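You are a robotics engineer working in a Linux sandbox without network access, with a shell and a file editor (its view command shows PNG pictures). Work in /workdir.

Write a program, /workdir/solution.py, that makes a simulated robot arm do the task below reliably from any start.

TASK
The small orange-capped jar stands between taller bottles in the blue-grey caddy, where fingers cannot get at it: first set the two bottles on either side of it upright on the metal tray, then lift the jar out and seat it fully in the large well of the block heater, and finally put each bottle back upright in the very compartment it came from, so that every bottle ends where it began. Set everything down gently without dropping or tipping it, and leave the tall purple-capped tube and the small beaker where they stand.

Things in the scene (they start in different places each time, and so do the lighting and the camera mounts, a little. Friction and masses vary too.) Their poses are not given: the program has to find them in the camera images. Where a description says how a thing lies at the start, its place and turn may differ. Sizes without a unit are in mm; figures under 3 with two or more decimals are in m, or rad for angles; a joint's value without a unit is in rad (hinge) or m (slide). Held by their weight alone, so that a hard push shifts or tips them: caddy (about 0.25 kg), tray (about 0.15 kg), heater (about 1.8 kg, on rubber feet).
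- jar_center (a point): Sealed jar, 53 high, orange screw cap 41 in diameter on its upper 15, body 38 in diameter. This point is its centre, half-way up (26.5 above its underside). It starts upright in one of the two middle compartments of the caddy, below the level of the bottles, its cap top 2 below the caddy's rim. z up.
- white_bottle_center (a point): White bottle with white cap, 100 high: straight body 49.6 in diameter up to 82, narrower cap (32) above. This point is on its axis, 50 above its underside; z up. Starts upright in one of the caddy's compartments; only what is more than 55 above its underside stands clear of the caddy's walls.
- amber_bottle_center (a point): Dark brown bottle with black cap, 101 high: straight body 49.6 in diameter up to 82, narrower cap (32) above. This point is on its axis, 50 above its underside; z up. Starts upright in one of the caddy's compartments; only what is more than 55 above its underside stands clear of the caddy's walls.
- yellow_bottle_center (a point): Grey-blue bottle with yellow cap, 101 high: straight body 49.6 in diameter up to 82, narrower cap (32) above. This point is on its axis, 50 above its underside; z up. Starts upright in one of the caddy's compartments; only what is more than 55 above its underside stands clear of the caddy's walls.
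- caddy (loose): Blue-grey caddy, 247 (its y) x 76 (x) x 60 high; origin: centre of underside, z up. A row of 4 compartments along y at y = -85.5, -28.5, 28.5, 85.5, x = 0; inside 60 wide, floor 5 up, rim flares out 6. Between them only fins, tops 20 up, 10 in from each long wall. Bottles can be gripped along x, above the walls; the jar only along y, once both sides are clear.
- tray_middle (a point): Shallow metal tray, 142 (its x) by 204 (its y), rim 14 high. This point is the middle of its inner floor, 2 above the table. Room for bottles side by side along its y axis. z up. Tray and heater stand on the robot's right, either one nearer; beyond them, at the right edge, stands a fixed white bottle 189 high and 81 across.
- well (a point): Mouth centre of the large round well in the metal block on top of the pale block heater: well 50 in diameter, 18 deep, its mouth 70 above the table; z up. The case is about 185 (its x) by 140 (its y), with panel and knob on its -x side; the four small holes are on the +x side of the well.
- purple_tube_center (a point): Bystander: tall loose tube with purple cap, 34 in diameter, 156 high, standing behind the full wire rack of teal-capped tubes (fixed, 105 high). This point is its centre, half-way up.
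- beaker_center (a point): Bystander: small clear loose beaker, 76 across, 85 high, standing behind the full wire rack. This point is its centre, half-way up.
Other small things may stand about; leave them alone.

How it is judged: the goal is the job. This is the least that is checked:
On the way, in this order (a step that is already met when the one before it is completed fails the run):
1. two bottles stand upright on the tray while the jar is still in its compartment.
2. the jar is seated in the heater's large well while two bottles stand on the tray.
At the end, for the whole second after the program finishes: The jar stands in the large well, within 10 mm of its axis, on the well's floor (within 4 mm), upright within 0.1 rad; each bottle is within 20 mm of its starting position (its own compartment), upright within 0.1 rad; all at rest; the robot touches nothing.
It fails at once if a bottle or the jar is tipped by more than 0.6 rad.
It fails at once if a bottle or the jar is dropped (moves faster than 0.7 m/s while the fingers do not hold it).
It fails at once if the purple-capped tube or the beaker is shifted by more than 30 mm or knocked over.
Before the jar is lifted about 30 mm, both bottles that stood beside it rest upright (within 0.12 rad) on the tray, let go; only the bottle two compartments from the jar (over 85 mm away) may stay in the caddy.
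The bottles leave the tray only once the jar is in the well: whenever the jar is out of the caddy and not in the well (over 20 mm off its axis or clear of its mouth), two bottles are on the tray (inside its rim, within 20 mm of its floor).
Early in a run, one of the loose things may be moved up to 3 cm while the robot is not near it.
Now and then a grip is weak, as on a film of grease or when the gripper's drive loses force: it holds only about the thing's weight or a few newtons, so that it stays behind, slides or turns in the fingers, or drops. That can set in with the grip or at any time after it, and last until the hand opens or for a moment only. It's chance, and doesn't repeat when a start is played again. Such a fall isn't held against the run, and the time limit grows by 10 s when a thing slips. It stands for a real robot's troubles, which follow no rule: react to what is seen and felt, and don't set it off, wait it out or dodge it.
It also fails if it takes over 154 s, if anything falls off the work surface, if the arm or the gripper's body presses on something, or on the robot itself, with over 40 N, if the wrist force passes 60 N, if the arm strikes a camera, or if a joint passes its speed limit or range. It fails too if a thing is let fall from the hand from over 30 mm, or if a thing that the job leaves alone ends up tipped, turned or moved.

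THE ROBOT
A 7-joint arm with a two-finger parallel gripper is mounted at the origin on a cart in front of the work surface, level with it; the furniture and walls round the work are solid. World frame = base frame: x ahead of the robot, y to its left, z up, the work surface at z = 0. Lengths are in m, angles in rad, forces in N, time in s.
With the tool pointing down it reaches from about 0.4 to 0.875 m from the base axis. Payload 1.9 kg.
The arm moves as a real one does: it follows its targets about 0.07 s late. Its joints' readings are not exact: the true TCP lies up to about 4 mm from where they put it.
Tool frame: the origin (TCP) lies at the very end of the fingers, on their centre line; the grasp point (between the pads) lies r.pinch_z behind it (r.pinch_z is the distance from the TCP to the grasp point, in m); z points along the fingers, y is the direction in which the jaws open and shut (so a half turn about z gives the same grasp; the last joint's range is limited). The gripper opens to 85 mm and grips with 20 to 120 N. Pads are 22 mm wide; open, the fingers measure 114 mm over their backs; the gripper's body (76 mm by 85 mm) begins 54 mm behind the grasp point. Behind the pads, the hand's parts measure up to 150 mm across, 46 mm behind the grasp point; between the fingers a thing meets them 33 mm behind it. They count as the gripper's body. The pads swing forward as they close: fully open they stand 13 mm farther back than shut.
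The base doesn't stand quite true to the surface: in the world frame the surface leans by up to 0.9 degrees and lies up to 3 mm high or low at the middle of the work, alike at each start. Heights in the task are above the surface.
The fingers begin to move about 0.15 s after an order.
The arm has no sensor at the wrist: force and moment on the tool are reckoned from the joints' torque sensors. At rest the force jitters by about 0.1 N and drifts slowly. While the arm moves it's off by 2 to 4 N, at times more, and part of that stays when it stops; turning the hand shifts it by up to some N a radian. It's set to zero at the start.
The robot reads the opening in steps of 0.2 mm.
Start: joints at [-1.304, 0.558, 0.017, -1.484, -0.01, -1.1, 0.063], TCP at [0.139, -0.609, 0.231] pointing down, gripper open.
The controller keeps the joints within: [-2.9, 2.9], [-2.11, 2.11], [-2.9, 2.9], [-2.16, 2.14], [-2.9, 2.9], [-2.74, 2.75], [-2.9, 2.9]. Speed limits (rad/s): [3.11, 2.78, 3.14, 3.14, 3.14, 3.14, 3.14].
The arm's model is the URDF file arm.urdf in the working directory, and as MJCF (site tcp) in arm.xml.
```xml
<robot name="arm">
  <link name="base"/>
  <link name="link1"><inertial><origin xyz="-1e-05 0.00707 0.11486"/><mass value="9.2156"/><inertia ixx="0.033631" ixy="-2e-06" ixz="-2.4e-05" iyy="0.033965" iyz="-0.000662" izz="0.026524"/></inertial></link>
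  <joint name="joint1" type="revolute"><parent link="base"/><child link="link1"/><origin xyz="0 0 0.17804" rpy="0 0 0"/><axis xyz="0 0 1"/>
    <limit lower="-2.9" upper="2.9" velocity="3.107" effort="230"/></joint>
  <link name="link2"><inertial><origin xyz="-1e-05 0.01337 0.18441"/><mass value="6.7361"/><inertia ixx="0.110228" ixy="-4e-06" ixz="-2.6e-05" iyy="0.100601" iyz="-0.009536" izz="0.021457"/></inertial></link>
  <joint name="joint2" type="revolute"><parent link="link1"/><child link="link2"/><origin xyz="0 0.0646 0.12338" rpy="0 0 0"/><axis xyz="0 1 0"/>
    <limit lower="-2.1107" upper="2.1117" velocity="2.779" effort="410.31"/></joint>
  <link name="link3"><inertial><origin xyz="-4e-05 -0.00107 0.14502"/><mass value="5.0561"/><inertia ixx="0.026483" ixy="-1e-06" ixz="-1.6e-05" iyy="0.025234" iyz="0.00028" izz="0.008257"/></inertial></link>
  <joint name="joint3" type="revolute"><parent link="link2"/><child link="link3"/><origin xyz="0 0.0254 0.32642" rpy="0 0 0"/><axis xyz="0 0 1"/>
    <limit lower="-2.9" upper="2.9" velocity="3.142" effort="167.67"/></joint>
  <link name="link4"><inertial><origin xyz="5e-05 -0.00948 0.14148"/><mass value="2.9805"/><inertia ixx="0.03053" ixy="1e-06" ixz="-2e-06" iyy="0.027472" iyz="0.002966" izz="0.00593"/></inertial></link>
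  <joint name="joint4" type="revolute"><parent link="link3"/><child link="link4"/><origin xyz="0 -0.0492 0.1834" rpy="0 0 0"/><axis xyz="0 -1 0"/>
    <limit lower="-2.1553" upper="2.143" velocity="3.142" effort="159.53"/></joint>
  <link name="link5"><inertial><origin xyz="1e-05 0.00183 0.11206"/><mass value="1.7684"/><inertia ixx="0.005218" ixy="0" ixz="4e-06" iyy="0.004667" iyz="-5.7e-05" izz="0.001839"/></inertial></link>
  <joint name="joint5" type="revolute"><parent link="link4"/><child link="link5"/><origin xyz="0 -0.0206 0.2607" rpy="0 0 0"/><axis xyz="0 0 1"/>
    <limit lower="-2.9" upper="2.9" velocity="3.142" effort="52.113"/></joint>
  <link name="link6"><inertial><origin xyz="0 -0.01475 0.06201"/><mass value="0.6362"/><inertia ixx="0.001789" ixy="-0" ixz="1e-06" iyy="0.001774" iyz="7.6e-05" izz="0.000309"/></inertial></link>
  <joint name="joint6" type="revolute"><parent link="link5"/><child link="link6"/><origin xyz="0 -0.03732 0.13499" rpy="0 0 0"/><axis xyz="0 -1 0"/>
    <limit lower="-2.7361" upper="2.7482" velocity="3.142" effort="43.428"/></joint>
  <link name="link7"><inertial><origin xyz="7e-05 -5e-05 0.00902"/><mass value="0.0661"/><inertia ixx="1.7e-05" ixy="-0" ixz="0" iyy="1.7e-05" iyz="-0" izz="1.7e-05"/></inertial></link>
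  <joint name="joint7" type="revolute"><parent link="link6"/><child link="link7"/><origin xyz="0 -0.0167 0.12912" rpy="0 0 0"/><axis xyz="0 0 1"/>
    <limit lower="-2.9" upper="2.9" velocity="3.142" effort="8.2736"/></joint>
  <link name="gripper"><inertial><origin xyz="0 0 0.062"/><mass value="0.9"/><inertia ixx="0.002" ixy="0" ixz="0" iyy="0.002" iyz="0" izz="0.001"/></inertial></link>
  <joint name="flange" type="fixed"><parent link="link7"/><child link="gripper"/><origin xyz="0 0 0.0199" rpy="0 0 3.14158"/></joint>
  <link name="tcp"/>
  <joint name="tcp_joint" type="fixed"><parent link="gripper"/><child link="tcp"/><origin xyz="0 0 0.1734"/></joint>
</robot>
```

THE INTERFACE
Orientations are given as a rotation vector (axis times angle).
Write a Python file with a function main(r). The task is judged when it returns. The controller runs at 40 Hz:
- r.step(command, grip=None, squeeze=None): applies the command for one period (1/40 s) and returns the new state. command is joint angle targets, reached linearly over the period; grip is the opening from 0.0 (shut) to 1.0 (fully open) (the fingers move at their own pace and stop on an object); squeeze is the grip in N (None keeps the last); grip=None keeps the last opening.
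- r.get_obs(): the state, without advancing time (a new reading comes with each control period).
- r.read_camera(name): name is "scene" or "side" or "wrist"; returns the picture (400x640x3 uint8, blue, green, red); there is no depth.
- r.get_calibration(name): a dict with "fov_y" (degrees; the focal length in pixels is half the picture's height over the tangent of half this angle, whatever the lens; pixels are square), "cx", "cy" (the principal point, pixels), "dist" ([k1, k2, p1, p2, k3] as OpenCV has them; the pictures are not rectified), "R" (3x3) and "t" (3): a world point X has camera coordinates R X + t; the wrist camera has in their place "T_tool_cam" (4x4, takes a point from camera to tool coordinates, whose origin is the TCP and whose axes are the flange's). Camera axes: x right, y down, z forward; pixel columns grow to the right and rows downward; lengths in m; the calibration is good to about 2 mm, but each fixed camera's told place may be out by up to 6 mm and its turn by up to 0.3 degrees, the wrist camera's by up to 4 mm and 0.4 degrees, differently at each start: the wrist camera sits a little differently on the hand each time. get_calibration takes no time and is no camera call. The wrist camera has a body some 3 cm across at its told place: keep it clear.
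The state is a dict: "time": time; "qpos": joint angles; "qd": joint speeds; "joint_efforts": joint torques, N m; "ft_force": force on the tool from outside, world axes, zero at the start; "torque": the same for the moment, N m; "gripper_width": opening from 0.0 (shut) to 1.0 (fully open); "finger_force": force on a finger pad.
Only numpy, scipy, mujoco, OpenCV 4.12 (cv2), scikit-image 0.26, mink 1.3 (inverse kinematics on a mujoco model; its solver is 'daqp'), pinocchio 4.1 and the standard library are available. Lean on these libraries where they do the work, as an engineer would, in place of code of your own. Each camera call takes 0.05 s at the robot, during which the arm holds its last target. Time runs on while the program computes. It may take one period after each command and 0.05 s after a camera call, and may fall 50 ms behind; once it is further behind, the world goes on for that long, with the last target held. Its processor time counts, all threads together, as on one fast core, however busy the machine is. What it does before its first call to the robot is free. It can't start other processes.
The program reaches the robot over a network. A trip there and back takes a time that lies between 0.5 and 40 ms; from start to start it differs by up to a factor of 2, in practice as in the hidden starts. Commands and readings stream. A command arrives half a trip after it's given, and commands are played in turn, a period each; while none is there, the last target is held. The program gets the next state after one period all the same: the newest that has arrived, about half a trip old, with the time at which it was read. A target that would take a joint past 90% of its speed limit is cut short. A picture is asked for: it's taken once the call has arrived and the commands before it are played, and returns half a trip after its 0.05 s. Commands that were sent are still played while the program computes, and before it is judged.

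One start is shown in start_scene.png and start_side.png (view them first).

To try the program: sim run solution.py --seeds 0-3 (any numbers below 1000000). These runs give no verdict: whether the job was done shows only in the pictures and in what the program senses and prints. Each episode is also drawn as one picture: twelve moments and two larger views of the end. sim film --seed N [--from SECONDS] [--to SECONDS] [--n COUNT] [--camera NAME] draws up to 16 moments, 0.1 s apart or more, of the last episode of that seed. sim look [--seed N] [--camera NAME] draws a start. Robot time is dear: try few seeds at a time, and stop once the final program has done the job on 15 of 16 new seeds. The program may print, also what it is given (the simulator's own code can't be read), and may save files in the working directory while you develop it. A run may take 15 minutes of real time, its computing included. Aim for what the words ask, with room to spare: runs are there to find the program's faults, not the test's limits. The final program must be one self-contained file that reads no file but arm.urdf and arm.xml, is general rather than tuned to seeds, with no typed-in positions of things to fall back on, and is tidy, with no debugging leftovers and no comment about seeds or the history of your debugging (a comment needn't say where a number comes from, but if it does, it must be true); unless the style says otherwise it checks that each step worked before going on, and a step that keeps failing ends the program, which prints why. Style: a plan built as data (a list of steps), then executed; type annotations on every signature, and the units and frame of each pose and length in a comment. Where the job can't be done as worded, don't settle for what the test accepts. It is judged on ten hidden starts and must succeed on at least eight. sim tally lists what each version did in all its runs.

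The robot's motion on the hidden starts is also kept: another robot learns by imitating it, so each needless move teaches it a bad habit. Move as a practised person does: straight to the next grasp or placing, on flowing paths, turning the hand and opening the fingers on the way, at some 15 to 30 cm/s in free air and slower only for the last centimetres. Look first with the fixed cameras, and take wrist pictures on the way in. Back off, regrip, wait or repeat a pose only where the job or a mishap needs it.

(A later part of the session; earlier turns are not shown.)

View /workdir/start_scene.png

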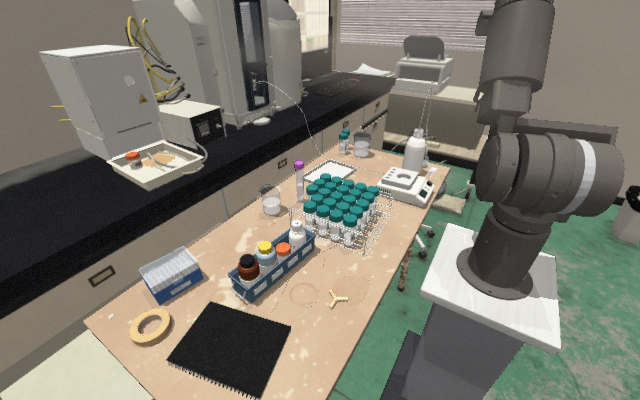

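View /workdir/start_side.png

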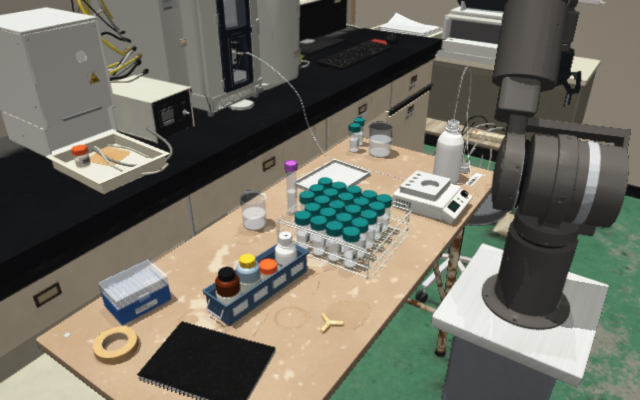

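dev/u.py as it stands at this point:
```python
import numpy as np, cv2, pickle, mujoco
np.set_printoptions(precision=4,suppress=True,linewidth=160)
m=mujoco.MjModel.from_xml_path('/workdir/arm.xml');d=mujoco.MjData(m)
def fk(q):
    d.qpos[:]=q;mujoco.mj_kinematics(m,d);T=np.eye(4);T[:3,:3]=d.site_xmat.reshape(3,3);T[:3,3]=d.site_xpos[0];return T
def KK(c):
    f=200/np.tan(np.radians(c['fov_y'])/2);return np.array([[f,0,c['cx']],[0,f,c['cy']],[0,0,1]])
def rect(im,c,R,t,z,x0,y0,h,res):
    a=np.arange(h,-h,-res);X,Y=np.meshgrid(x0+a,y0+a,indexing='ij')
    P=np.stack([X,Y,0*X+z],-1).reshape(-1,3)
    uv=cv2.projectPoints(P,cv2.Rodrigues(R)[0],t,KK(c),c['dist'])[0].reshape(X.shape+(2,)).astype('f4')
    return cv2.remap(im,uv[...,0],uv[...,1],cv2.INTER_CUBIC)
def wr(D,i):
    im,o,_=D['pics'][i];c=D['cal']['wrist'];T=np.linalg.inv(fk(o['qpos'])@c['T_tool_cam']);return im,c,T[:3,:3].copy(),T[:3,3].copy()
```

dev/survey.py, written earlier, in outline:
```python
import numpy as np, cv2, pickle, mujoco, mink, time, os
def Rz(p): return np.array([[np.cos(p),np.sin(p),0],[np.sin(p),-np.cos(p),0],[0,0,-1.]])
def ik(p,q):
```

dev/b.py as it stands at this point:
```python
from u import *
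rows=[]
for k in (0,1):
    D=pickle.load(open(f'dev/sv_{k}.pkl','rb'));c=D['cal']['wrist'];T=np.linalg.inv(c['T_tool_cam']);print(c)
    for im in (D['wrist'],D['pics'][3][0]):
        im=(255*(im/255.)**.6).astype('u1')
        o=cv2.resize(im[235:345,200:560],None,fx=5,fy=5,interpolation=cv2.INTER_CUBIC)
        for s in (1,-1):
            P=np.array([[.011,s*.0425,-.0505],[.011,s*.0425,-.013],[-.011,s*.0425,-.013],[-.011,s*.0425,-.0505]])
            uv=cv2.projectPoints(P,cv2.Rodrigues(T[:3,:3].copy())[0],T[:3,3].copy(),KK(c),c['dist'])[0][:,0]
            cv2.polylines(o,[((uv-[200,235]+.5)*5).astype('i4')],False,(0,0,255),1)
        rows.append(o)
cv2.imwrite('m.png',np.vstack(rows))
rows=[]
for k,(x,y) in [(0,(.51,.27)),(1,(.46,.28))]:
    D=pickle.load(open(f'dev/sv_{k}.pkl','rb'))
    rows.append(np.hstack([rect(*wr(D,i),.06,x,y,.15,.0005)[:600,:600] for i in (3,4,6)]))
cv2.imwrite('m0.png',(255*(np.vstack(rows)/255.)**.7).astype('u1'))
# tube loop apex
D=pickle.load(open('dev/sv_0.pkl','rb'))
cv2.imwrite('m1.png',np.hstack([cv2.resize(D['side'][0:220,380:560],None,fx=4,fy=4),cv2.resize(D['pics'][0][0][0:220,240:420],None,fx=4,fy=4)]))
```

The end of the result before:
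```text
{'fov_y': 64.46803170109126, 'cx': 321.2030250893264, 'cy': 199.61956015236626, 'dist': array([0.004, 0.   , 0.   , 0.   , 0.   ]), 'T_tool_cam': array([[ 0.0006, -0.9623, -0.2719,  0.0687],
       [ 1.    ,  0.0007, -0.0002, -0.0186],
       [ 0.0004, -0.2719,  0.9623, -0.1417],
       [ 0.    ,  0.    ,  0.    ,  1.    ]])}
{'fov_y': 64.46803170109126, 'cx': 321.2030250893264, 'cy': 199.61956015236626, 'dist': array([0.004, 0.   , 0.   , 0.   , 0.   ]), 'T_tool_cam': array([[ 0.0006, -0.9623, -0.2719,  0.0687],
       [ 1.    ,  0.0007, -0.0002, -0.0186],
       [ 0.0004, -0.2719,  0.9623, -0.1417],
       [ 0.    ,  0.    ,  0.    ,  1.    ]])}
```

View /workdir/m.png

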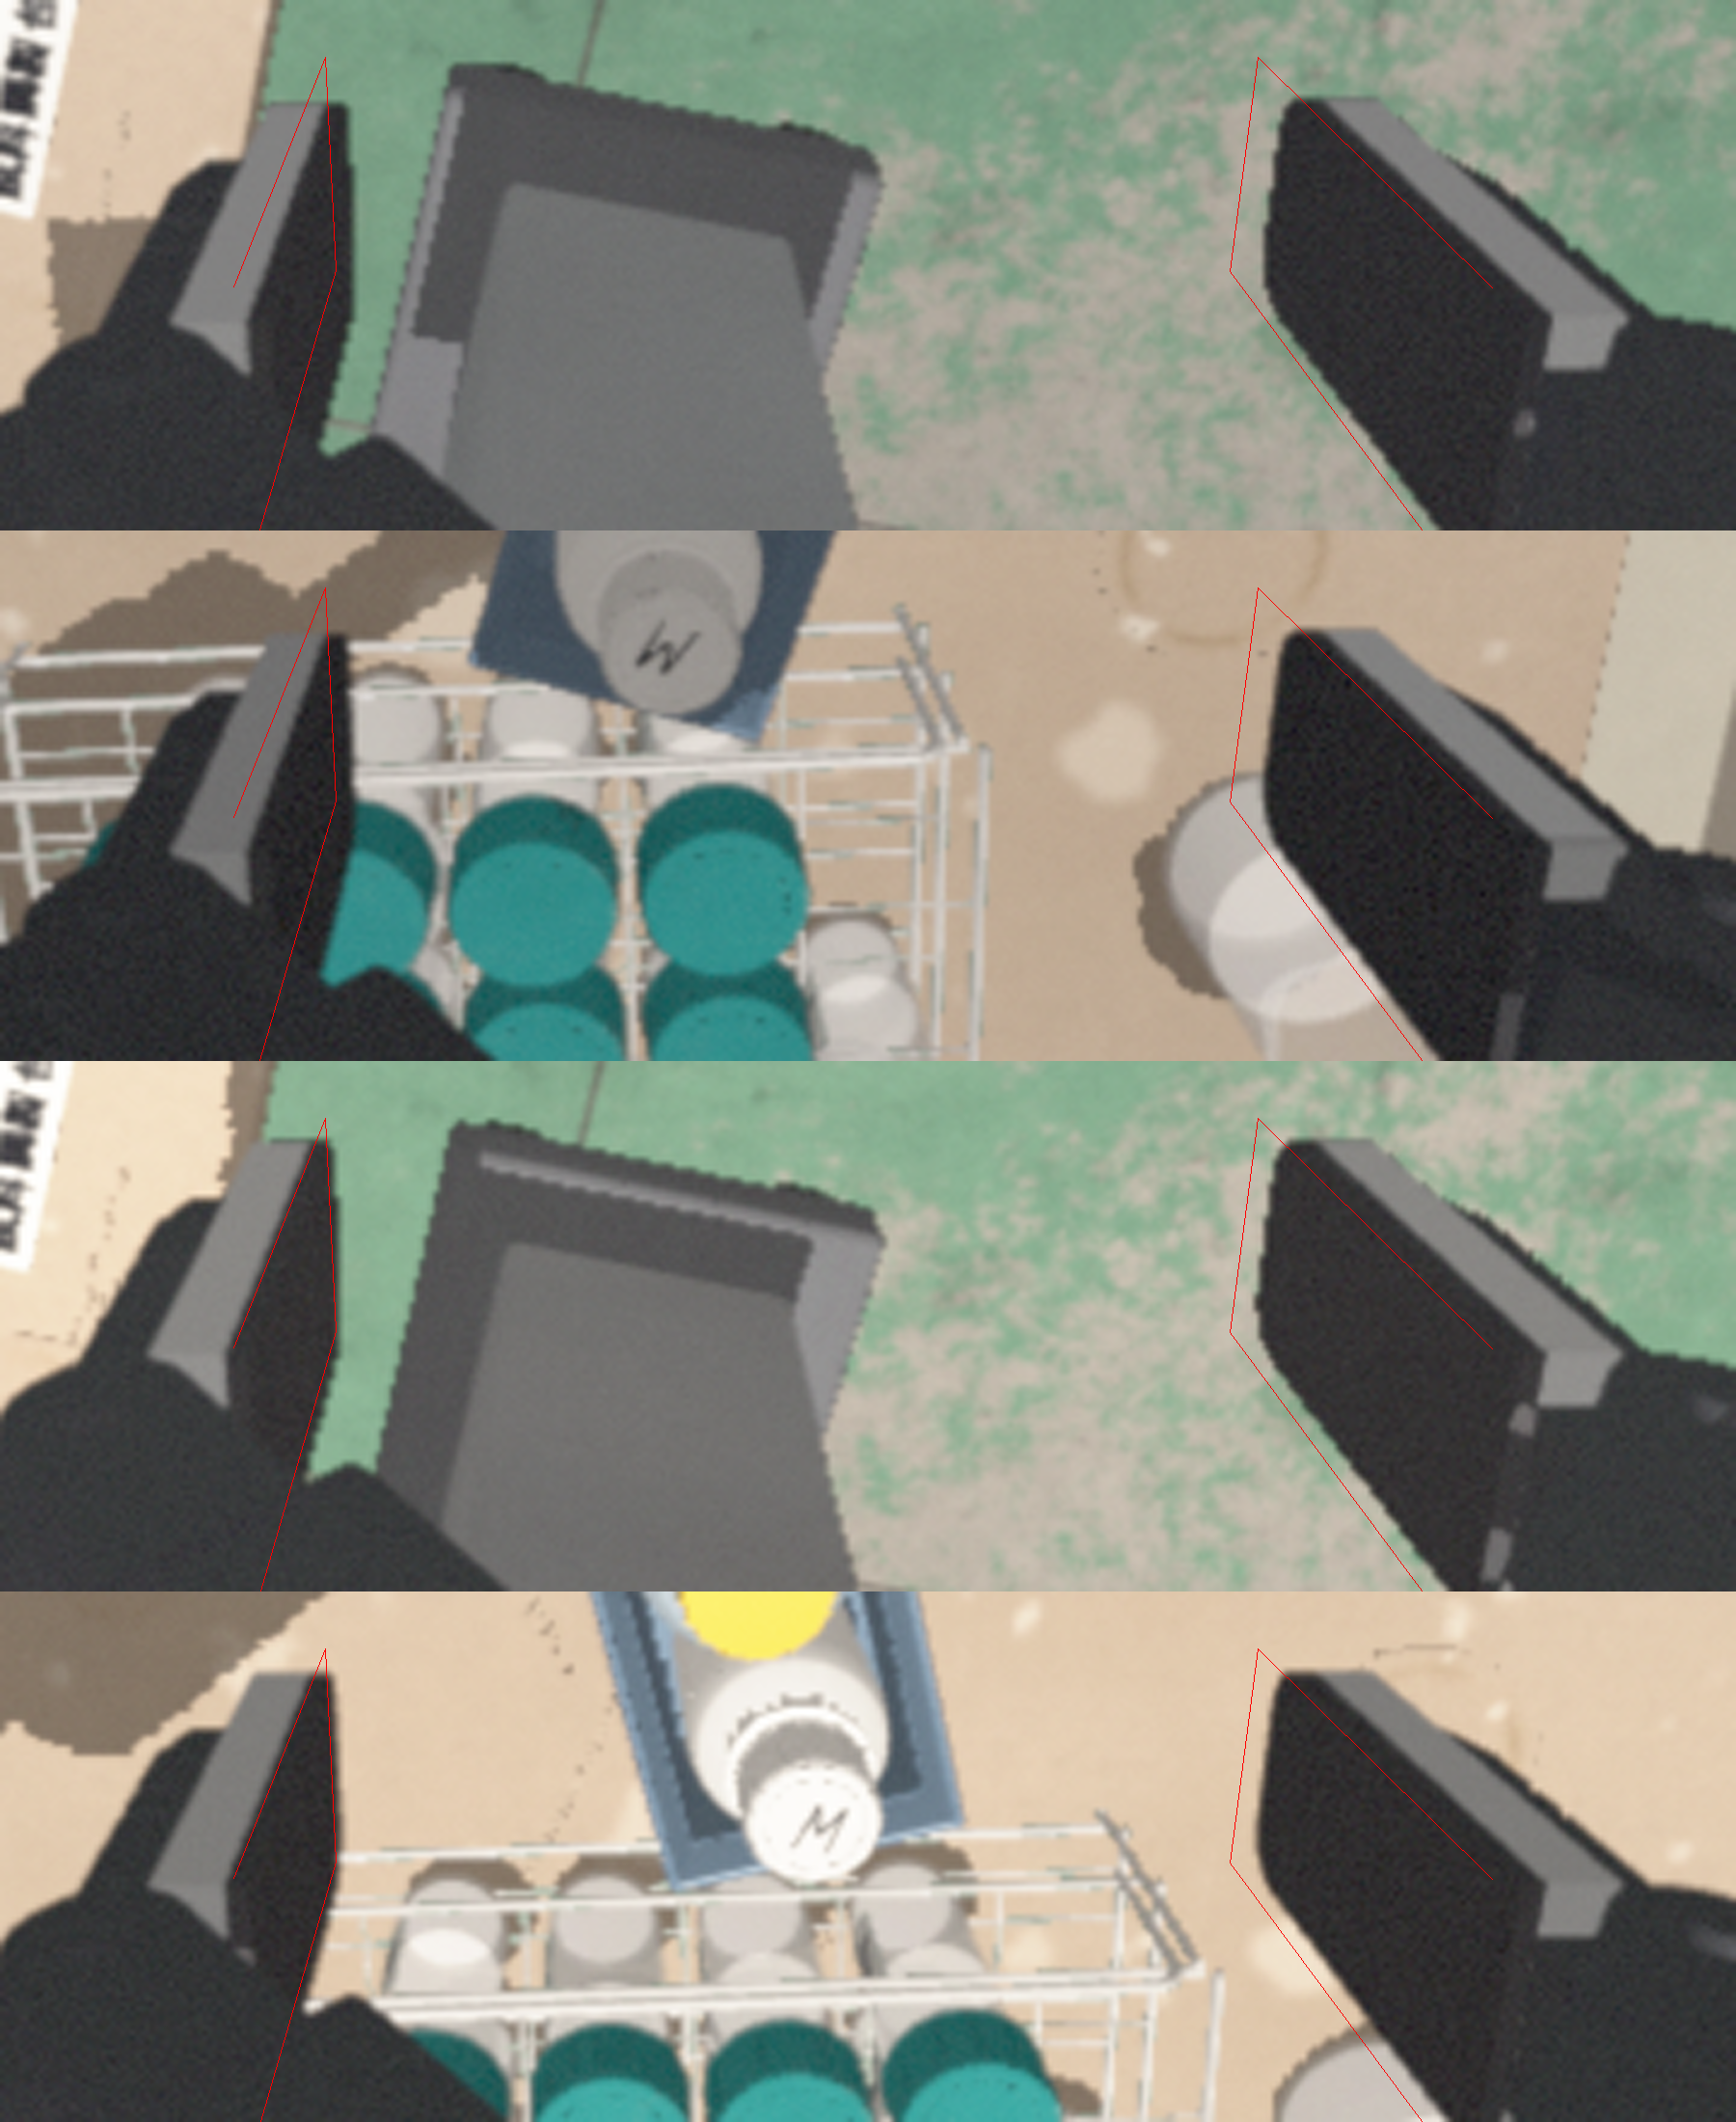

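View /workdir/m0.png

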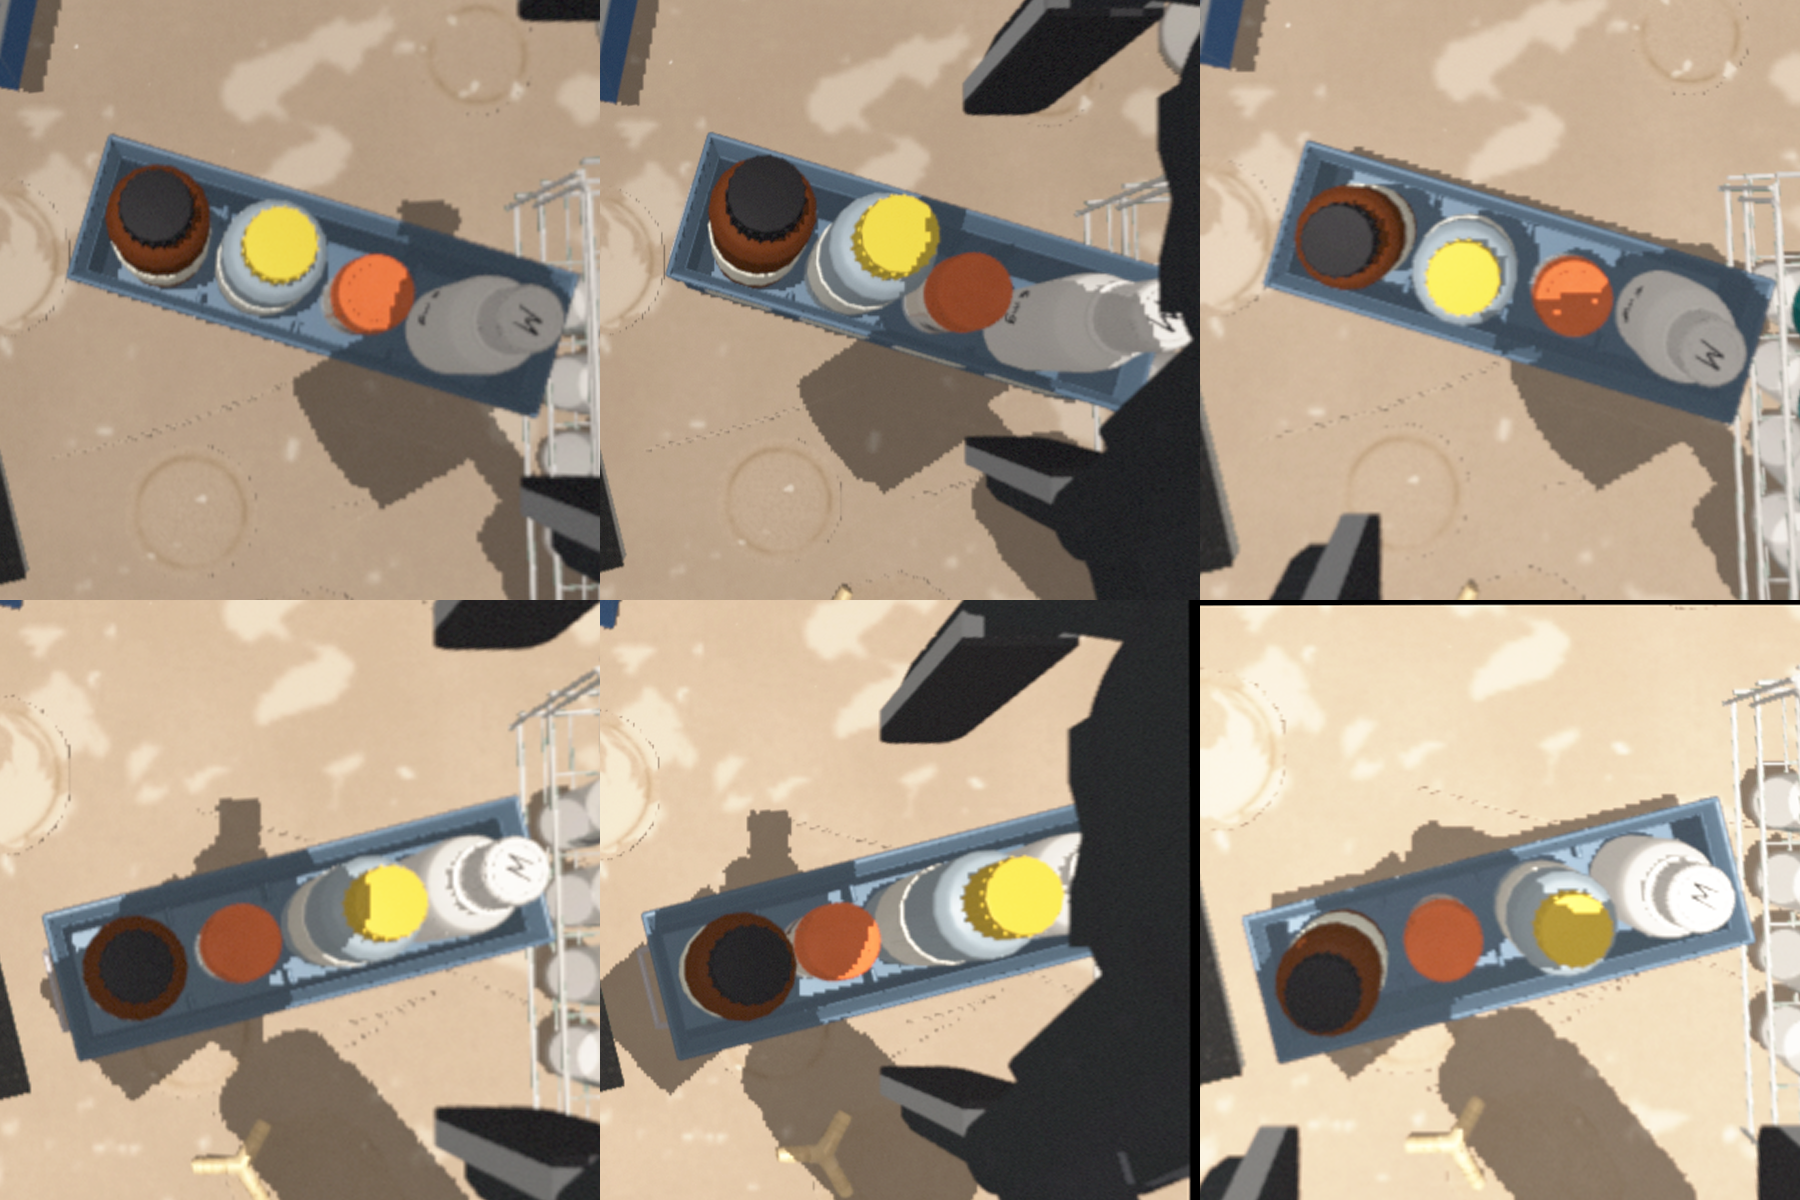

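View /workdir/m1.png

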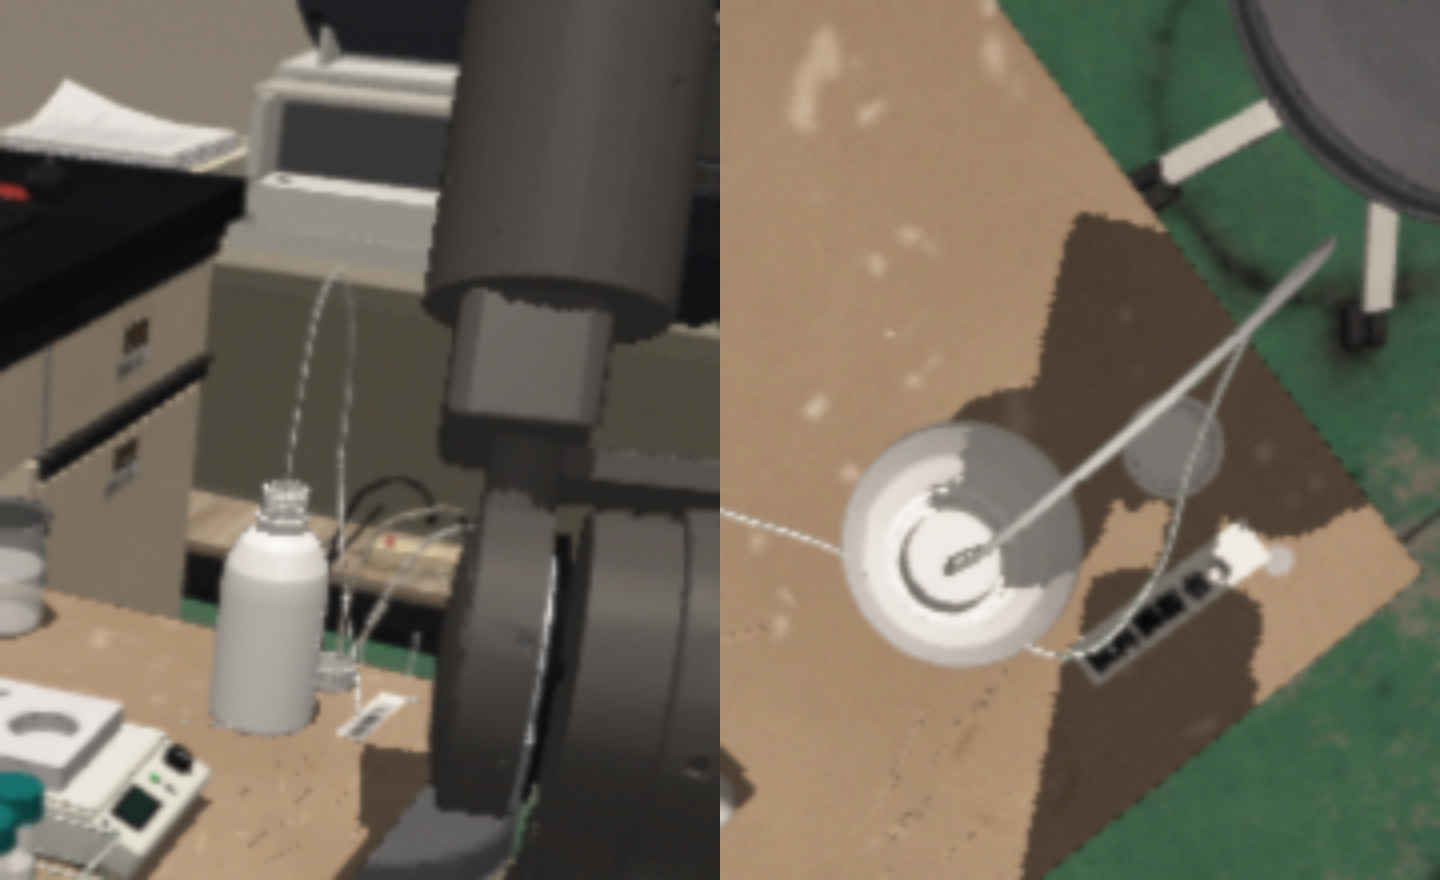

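```bash
cd /workdir; cat > dev/c.py <<'E'
from u import *
import sys
for k in (0,1):
    D=pickle.load(open(f'dev/sv_{k}.pkl','rb'));print(D['cal']['scene']['t'],D['cal']['side']['t'],D['cal']['scene']['fov_y'])
    L=D['log'];
    F=np.array([l[1]['ft_force'] for l in L]);print(F[::20].round(1).T)
    q=np.array([l[0] for l in L]);qm=np.array([l[1]['qpos'] for l in L]);print(q.min(0),q.max(0)); print((q-qm)[-3:], L[-1][1]['gripper_width'])
import survey as s
q0=np.array([-1.304, 0.558, 0.017, -1.484, -0.01, -1.1, 0.063]);s.pt.set_target(q0)
for z in (.06,.25,.38):
  q=q0.copy()
  for r in (.6,.5,.45,.4,.38,.36,.34,.32):
    for i in range(10): q=s.ik(np.array([r*.22,-r*.975,z,-1.35]),q)
    print(z,r,q,np.linalg.norm(fk(q)[:2,3]))
E
python dev/c.py; for s in $(seq 10 33); do sim look --seed $s --camera wrist; done | tail -1
```

```text
[0.4581 0.1873 0.7383] [0.454  0.1952 1.1276] 69.98847770626053
[[ -0.   -2.3  -3.9  -3.7  -6.8  -7.7  -8.7  -8.3  -6.   -4.8  -4.1  -3.4  -4.6  -3.9  -4.   -4.2  -4.4  -7.5  -8.4  -7.   -7.7  -8.6  -6.9  -8.4  -7.6  -8.3
   -8.2  -6.8]
 [ -0.1   0.8   0.1  -0.1  -1.3  -2.3  -3.7  -6.6 -11.5 -11.2 -12.8 -12.1 -12.3 -12.1 -12.5 -12.  -11.3  -8.7  -5.   -3.7  -4.1  -2.5  -3.7  -4.1  -2.7  -3.
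   -3.2  -3.9]
 [ -0.    0.5   0.1  -1.2  -1.2  -0.5  -0.3  -0.7  -0.4  -0.9  -1.2  -0.6  -0.8  -1.1   0.1  -1.   -0.3  -0.5  -0.8  -0.6  -0.5  -0.4   0.3  -1.1  -0.2  -0.3
    0.   -0.8]]
[-1.3035  0.2794  0.0174 -1.9292 -0.0119 -1.4019 -1.8694] [ 0.5648  0.649   0.0174 -1.3504 -0.0049 -0.8617  0.5422]
[[ 0.0038 -0.0052 -0.      0.0005 -0.0046 -0.0063  0.0025]
 [ 0.0034 -0.006  -0.     -0.0011 -0.0046 -0.005   0.0021]
 [ 0.0032 -0.0059  0.     -0.0013 -0.0046 -0.004   0.0018]] 1.0009133489461357
[0.4716 0.2201 0.742 ] [0.4615 0.2169 1.1284] 69.98847770626053
[[-0.2 -0.2 -0.7 -1.9 -1.2 -0.7 -2.4 -1.9 -3.2 -2.8 -2.2 -2.6 -1.4 -2.6 -2.6 -2.  -2.1 -2.  -2.1 -2.1 -2.  -1.9 -2.5 -0.6 -2.  -2.6 -1.8 -1.9]
 [ 0.   0.1  0.6 -0.9 -1.3 -0.2 -0.7 -0.6 -1.9 -1.9 -2.8 -1.9 -2.  -1.5 -2.2 -2.2 -1.6 -1.6 -1.2 -0.5 -1.3  0.3 -0.6  0.5 -0.3 -0.1 -0.2 -0.2]
 [ 0.1 -1.1  0.1 -1.2 -1.7 -1.8 -1.1 -0.3 -1.7 -0.8 -1.2 -0.4 -1.8 -1.1 -1.9 -0.9 -1.9 -0.7 -0.6 -1.  -2.7 -0.5 -0.8 -1.1  0.3 -1.8 -0.7 -2. ]]
[-1.3034  0.2367  0.0174 -1.9797 -0.0116 -1.4019 -1.8694] [ 0.6989  0.6491  0.0174 -1.3504 -0.0049 -0.8245  0.6788]
[[ 0.004  -0.0054 -0.0001 -0.0003 -0.0056 -0.0017  0.0024]
 [ 0.0037 -0.0058 -0.     -0.0013 -0.0056 -0.001   0.002 ]
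 [ 0.0035 -0.0056 -0.     -0.0014 -0.0056 -0.0005  0.0017]] 1.0009133489461357
0.06 0.6 [-1.3036  0.7258  0.017  -1.704  -0.0173 -0.712   0.0722] 0.5997074286683466
0.06 0.5 [-1.2935  0.6053  0.017  -1.9877 -0.0185 -0.5488  0.0863] 0.49975619055695586
0.06 0.45 [-1.2865  0.5511  0.017  -2.1203 -0.0196 -0.4703  0.0955] 0.4497805715012598
0.06 0.4 [-1.2835  0.5223  0.0131 -2.1553 -0.0048 -0.474   0.0821] 0.43072343122106216
0.06 0.38 [-1.2831  0.5134  0.0111 -2.1553  0.0024 -0.4883  0.0744] 0.42763904386865986
0.06 0.36 [-1.2827  0.5038  0.0091 -2.1553  0.0088 -0.5032  0.0676] 0.4245180136949802
0.06 0.34 [-1.2822  0.4934  0.0072 -2.1553  0.0145 -0.5189  0.0615] 0.42133739740462933
0.06 0.32 [-1.2817  0.4819  0.0054 -2.1553  0.0195 -0.5356  0.0562] 0.41806933336972235
0.25 0.6 [-1.3037  0.4968  0.017  -1.5367 -0.0091 -1.1081  0.0653] 0.5997074286683466
0.25 0.5 [-1.2943  0.3247  0.017  -1.8109 -0.0064 -1.006   0.0753] 0.49975619055695514
0.25 0.45 [-1.2877  0.2389  0.017  -1.9338 -0.0049 -0.9689  0.0816] 0.44978057150125966
0.25 0.4 [-1.2792  0.1512  0.017  -2.0488 -0.0032 -0.9417  0.0895] 0.3998049524455644
0.25 0.38 [-1.2752  0.1151  0.017  -2.0926 -0.0024 -0.9339  0.0932] 0.37981470482328616
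0.25 0.36 [-1.2706  0.0783  0.017  -2.1352 -0.0017 -0.9281  0.0973] 0.3598244572010081
0.25 0.34 [-1.2673  0.0466  0.0165 -2.1553 -0.0001 -0.9416  0.0992] 0.34573870067456575
0.25 0.32 [-1.2653  0.0186  0.0155 -2.1553  0.002  -0.9731  0.0991] 0.3366115988298714
0.38 0.6 [-1.3033  0.4176  0.017  -1.3171 -0.007  -1.407   0.0633] 0.5997074286683466
0.38 0.5 [-1.2947  0.2237  0.017  -1.5919 -0.0039 -1.3261  0.0729] 0.49975619055695536
0.38 0.45 [-1.2885  0.1283  0.017  -1.7097 -0.0023 -1.3036  0.079 ] 0.4497805715012598
0.38 0.4 [-1.2806  0.032   0.017  -1.8166 -0.0006 -1.293   0.0866] 0.39980495244556435
0.38 0.38 [-1.2768 -0.0072  0.017  -1.8566  0.0001 -1.2922  0.0902] 0.37981470482328616
0.38 0.36 [-1.2726 -0.0468  0.017  -1.8948  0.0008 -1.2935  0.0942] 0.359824457201008
0.38 0.34 [-1.2678 -0.0869  0.017  -1.9315  0.0015 -1.297   0.0987] 0.33983420957872984
0.38 0.32 [-1.2625 -0.1277  0.017  -1.9665  0.0022 -1.3027  0.1038] 0.31984396195645143
picture: /workdir/pics/look_32.png
```

```bash
cd /workdir; python -c "import matplotlib" ; cat >> dev/u.py <<'E'
def plot(series,name='m.png',W=1800,H=220):
    out=[]
    for title,t,Y in series:
        Y=np.asarray(Y,float).reshape(len(t),-1);t=np.asarray(t);im=np.full((H,W,3),255,'u1');lo,hi=Y.min(),Y.max()+1e-9
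        X=lambda a:(60+(a-t[0])/(t[-1]-t[0])*(W-70));YY=lambda y:H-15-(y-lo)/(hi-lo)*(H-30)
        for v in np.linspace(lo,hi,5): cv2.line(im,(60,int(YY(v))),(W,int(YY(v))),(225,)*3);cv2.putText(im,f'{v:.3g}',(0,int(YY(v))),0,.4,(0,0,0))
        st=max(1,int((t[-1]-t[0])/20))
        for v in range(int(t[0])+1,int(t[-1])+1,st): cv2.line(im,(int(X(v)),0),(int(X(v)),H),(225,)*3);cv2.putText(im,str(v),(int(X(v)),H-2),0,.4,(0,0,0))
        for j in range(Y.shape[1]): cv2.polylines(im,[np.c_[X(t),YY(Y[:,j])].astype('i4')],False,[(0,0,220),(0,160,0),(220,0,0),(0,160,220),(200,0,200),(160,160,0),(0,0,0)][j],1)
        cv2.putText(im,title,(70,14),0,.5,(0,0,0));out.append(im)
    cv2.imwrite(name,np.vstack(out))
E
cat > dev/c.py <<'E'
from u import *
D=pickle.load(open(f'dev/sv_0.pkl','rb'));L=D['log']
t=[l[1]['time'] for l in L];q=np.array([l[0] for l in L]);qm=np.array([l[1]['qpos'] for l in L]);qd=np.array([l[1]['qd'] for l in L])
P=np.array([fk(a)[:3,3] for a in q]);Pm=np.array([fk(a)[:3,3] for a in qm])
S=[('P',t,P),('err mm',t,(P-Pm)*1e3),('err lag4 mm',t[4:],(P[:-4]-Pm[4:])*1e3),('q err lag 4',t[4:],np.clip(q[:-4]-qm[4:],-.015,.015)),('qd',t,qd),('Fz',t,[l[1]['ft_force'][2] for l in L])]
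plot(S)
E
python dev/c.py
```

View /workdir/m.png

```text
Traceback (most recent call last):
  File "<string>", line 1, in <module>
    import matplotlib
ModuleNotFoundError: No module named 'matplotlib'
```

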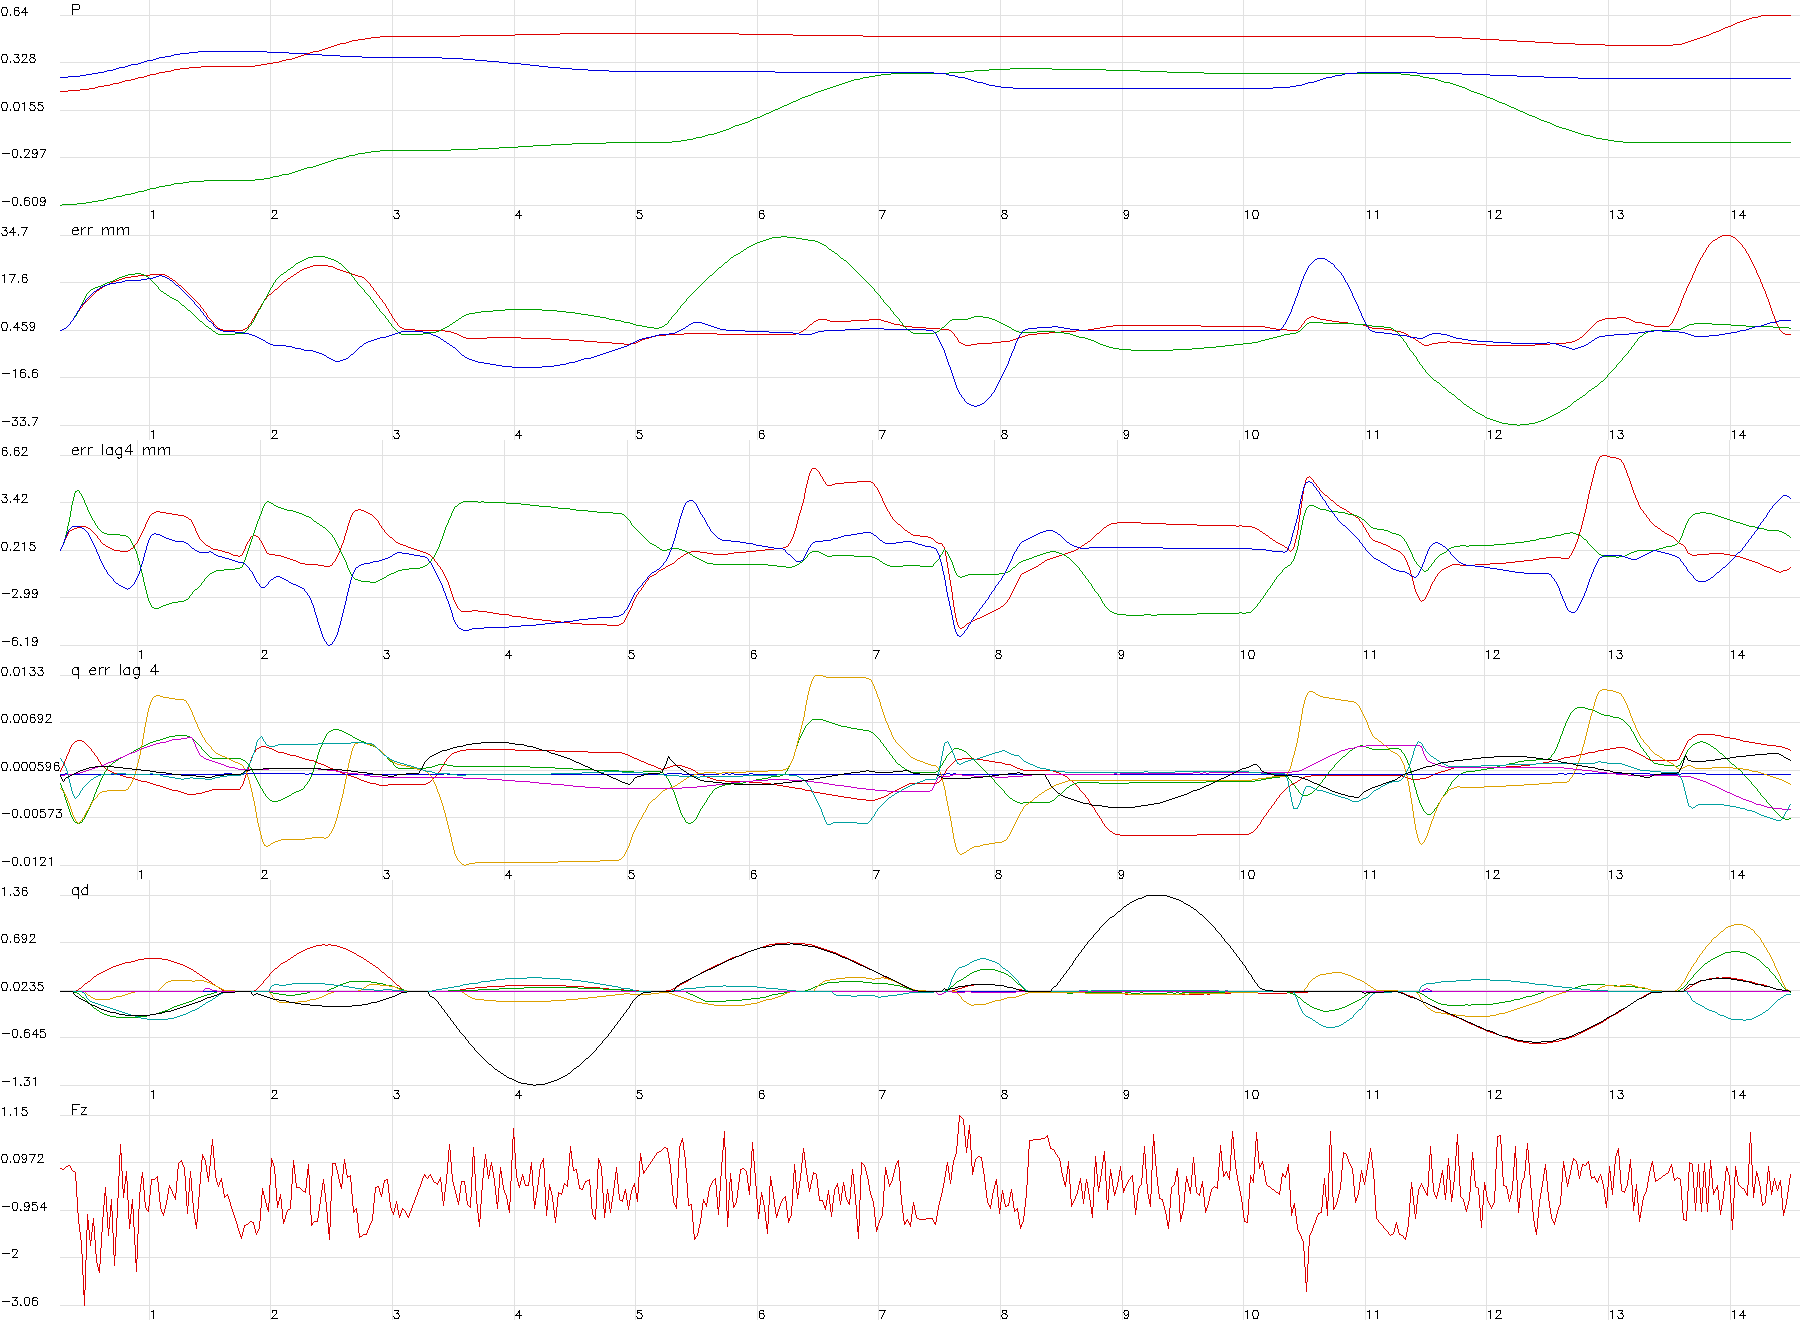

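```bash
cd /workdir; cat > dev/c.py <<'E'
from u import *
for k in (0,1):
  D=pickle.load(open(f'dev/sv_{k}.pkl','rb'));L=D['log']
  q=np.array([l[0] for l in L]);qm=np.array([l[1]['qpos'] for l in L]);qd=np.array([l[1]['qd'] for l in L])
  for j in range(7):
    s=abs(qd[:,j])>.02
    if s.sum()<5: print(j,abs(q-qm)[:,j].max());continue
    A=np.c_[qd[s,j],np.sign(qd[s,j])];x=np.linalg.lstsq(A,(q-qm)[s,j],rcond=None)[0];print(j,x,np.std(A@x-(q-qm)[s,j]))
  print(np.c_[q[:,3],(q-qm)[:,3],qd[:,3]][100:200:3].T)
E
python dev/c.py
```

```text
0 [0.0901 0.0037] 0.004976908827712439
1 [0.0873 0.0027] 0.005726740049047102
2 0.0001252334261099032
3 [0.0925 0.0059] 0.006472129294996122
4 [ 0.0946 -0.0007] 0.0005155825531099036
5 [0.0996 0.0014] 0.003517810047299157
6 [0.0982 0.0004] 0.004238156740878418
[[-1.4809 -1.4768 -1.4753 -1.4753 -1.4754 -1.4768 -1.4799 -1.4846 -1.4907 -1.4981 -1.5067 -1.5161 -1.5262 -1.5367 -1.5474 -1.5582 -1.5687 -1.5788 -1.5883
  -1.5971 -1.605  -1.612  -1.618  -1.6229 -1.6266 -1.6292 -1.6306 -1.6308 -1.6308 -1.6316 -1.6355 -1.6426 -1.6524 -1.6646]
 [ 0.0127  0.0098  0.0053  0.0019  0.0008 -0.0009 -0.0039 -0.0086 -0.0147 -0.021  -0.0232 -0.0242 -0.0251 -0.0257 -0.026  -0.0261 -0.0258 -0.0253 -0.0245
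  -0.0236 -0.0224 -0.0212 -0.0198 -0.0183 -0.0168 -0.0152 -0.0136 -0.0116 -0.0082 -0.0042 -0.0068 -0.0105 -0.0136 -0.016 ]
 [ 0.1029  0.0873  0.0673  0.0218  0.0011  0.0021  0.0005 -0.0004  0.0006 -0.0554 -0.1051 -0.1188 -0.1272 -0.1339 -0.1409 -0.1436 -0.1421 -0.139  -0.1348
  -0.1266 -0.1168 -0.1035 -0.091  -0.0774 -0.065  -0.0482 -0.0366 -0.0402 -0.0443 -0.0186 -0.0267 -0.0677 -0.1123 -0.1456]]
0 [0.0827 0.0035] 0.004445088571162955
1 [0.0816 0.0025] 0.005313570492158043
2 0.00011663101415089125
3 [0.0841 0.0061] 0.006009369493823275
4 [0.0504 0.0016] 0.0007136099528280839
5 [0.0886 0.0016] 0.003199145581218258
6 [0.0899 0.0004] 0.0034212630161442477
[[-1.4809 -1.4768 -1.4753 -1.4753 -1.4754 -1.4768 -1.4799 -1.4846 -1.4907 -1.4981 -1.5067 -1.5161 -1.5262 -1.5367 -1.5474 -1.5582 -1.5687 -1.5788 -1.5883
  -1.5971 -1.605  -1.612  -1.618  -1.6229 -1.6266 -1.6292 -1.6306 -1.6308 -1.6308 -1.6317 -1.6361 -1.644  -1.6553 -1.6695]
 [ 0.0119  0.0091  0.0048  0.0018  0.0008 -0.0008 -0.0039 -0.0086 -0.0147 -0.0206 -0.0223 -0.0232 -0.024  -0.0246 -0.0249 -0.0248 -0.0246 -0.0241 -0.0234
  -0.0225 -0.0215 -0.0203 -0.019  -0.0177 -0.0163 -0.0148 -0.0133 -0.0112 -0.0078 -0.0045 -0.0072 -0.0111 -0.0144 -0.0172]
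 [ 0.098   0.0883  0.0582  0.0184  0.0033  0.0005 -0.0013  0.0004 -0.0016 -0.0634 -0.1082 -0.1184 -0.1269 -0.1357 -0.1398 -0.142  -0.1436 -0.1416 -0.1338
  -0.1241 -0.1154 -0.1032 -0.0898 -0.077  -0.0596 -0.0475 -0.0277 -0.0439 -0.0427 -0.0211 -0.0315 -0.0794 -0.132  -0.1682]]
```

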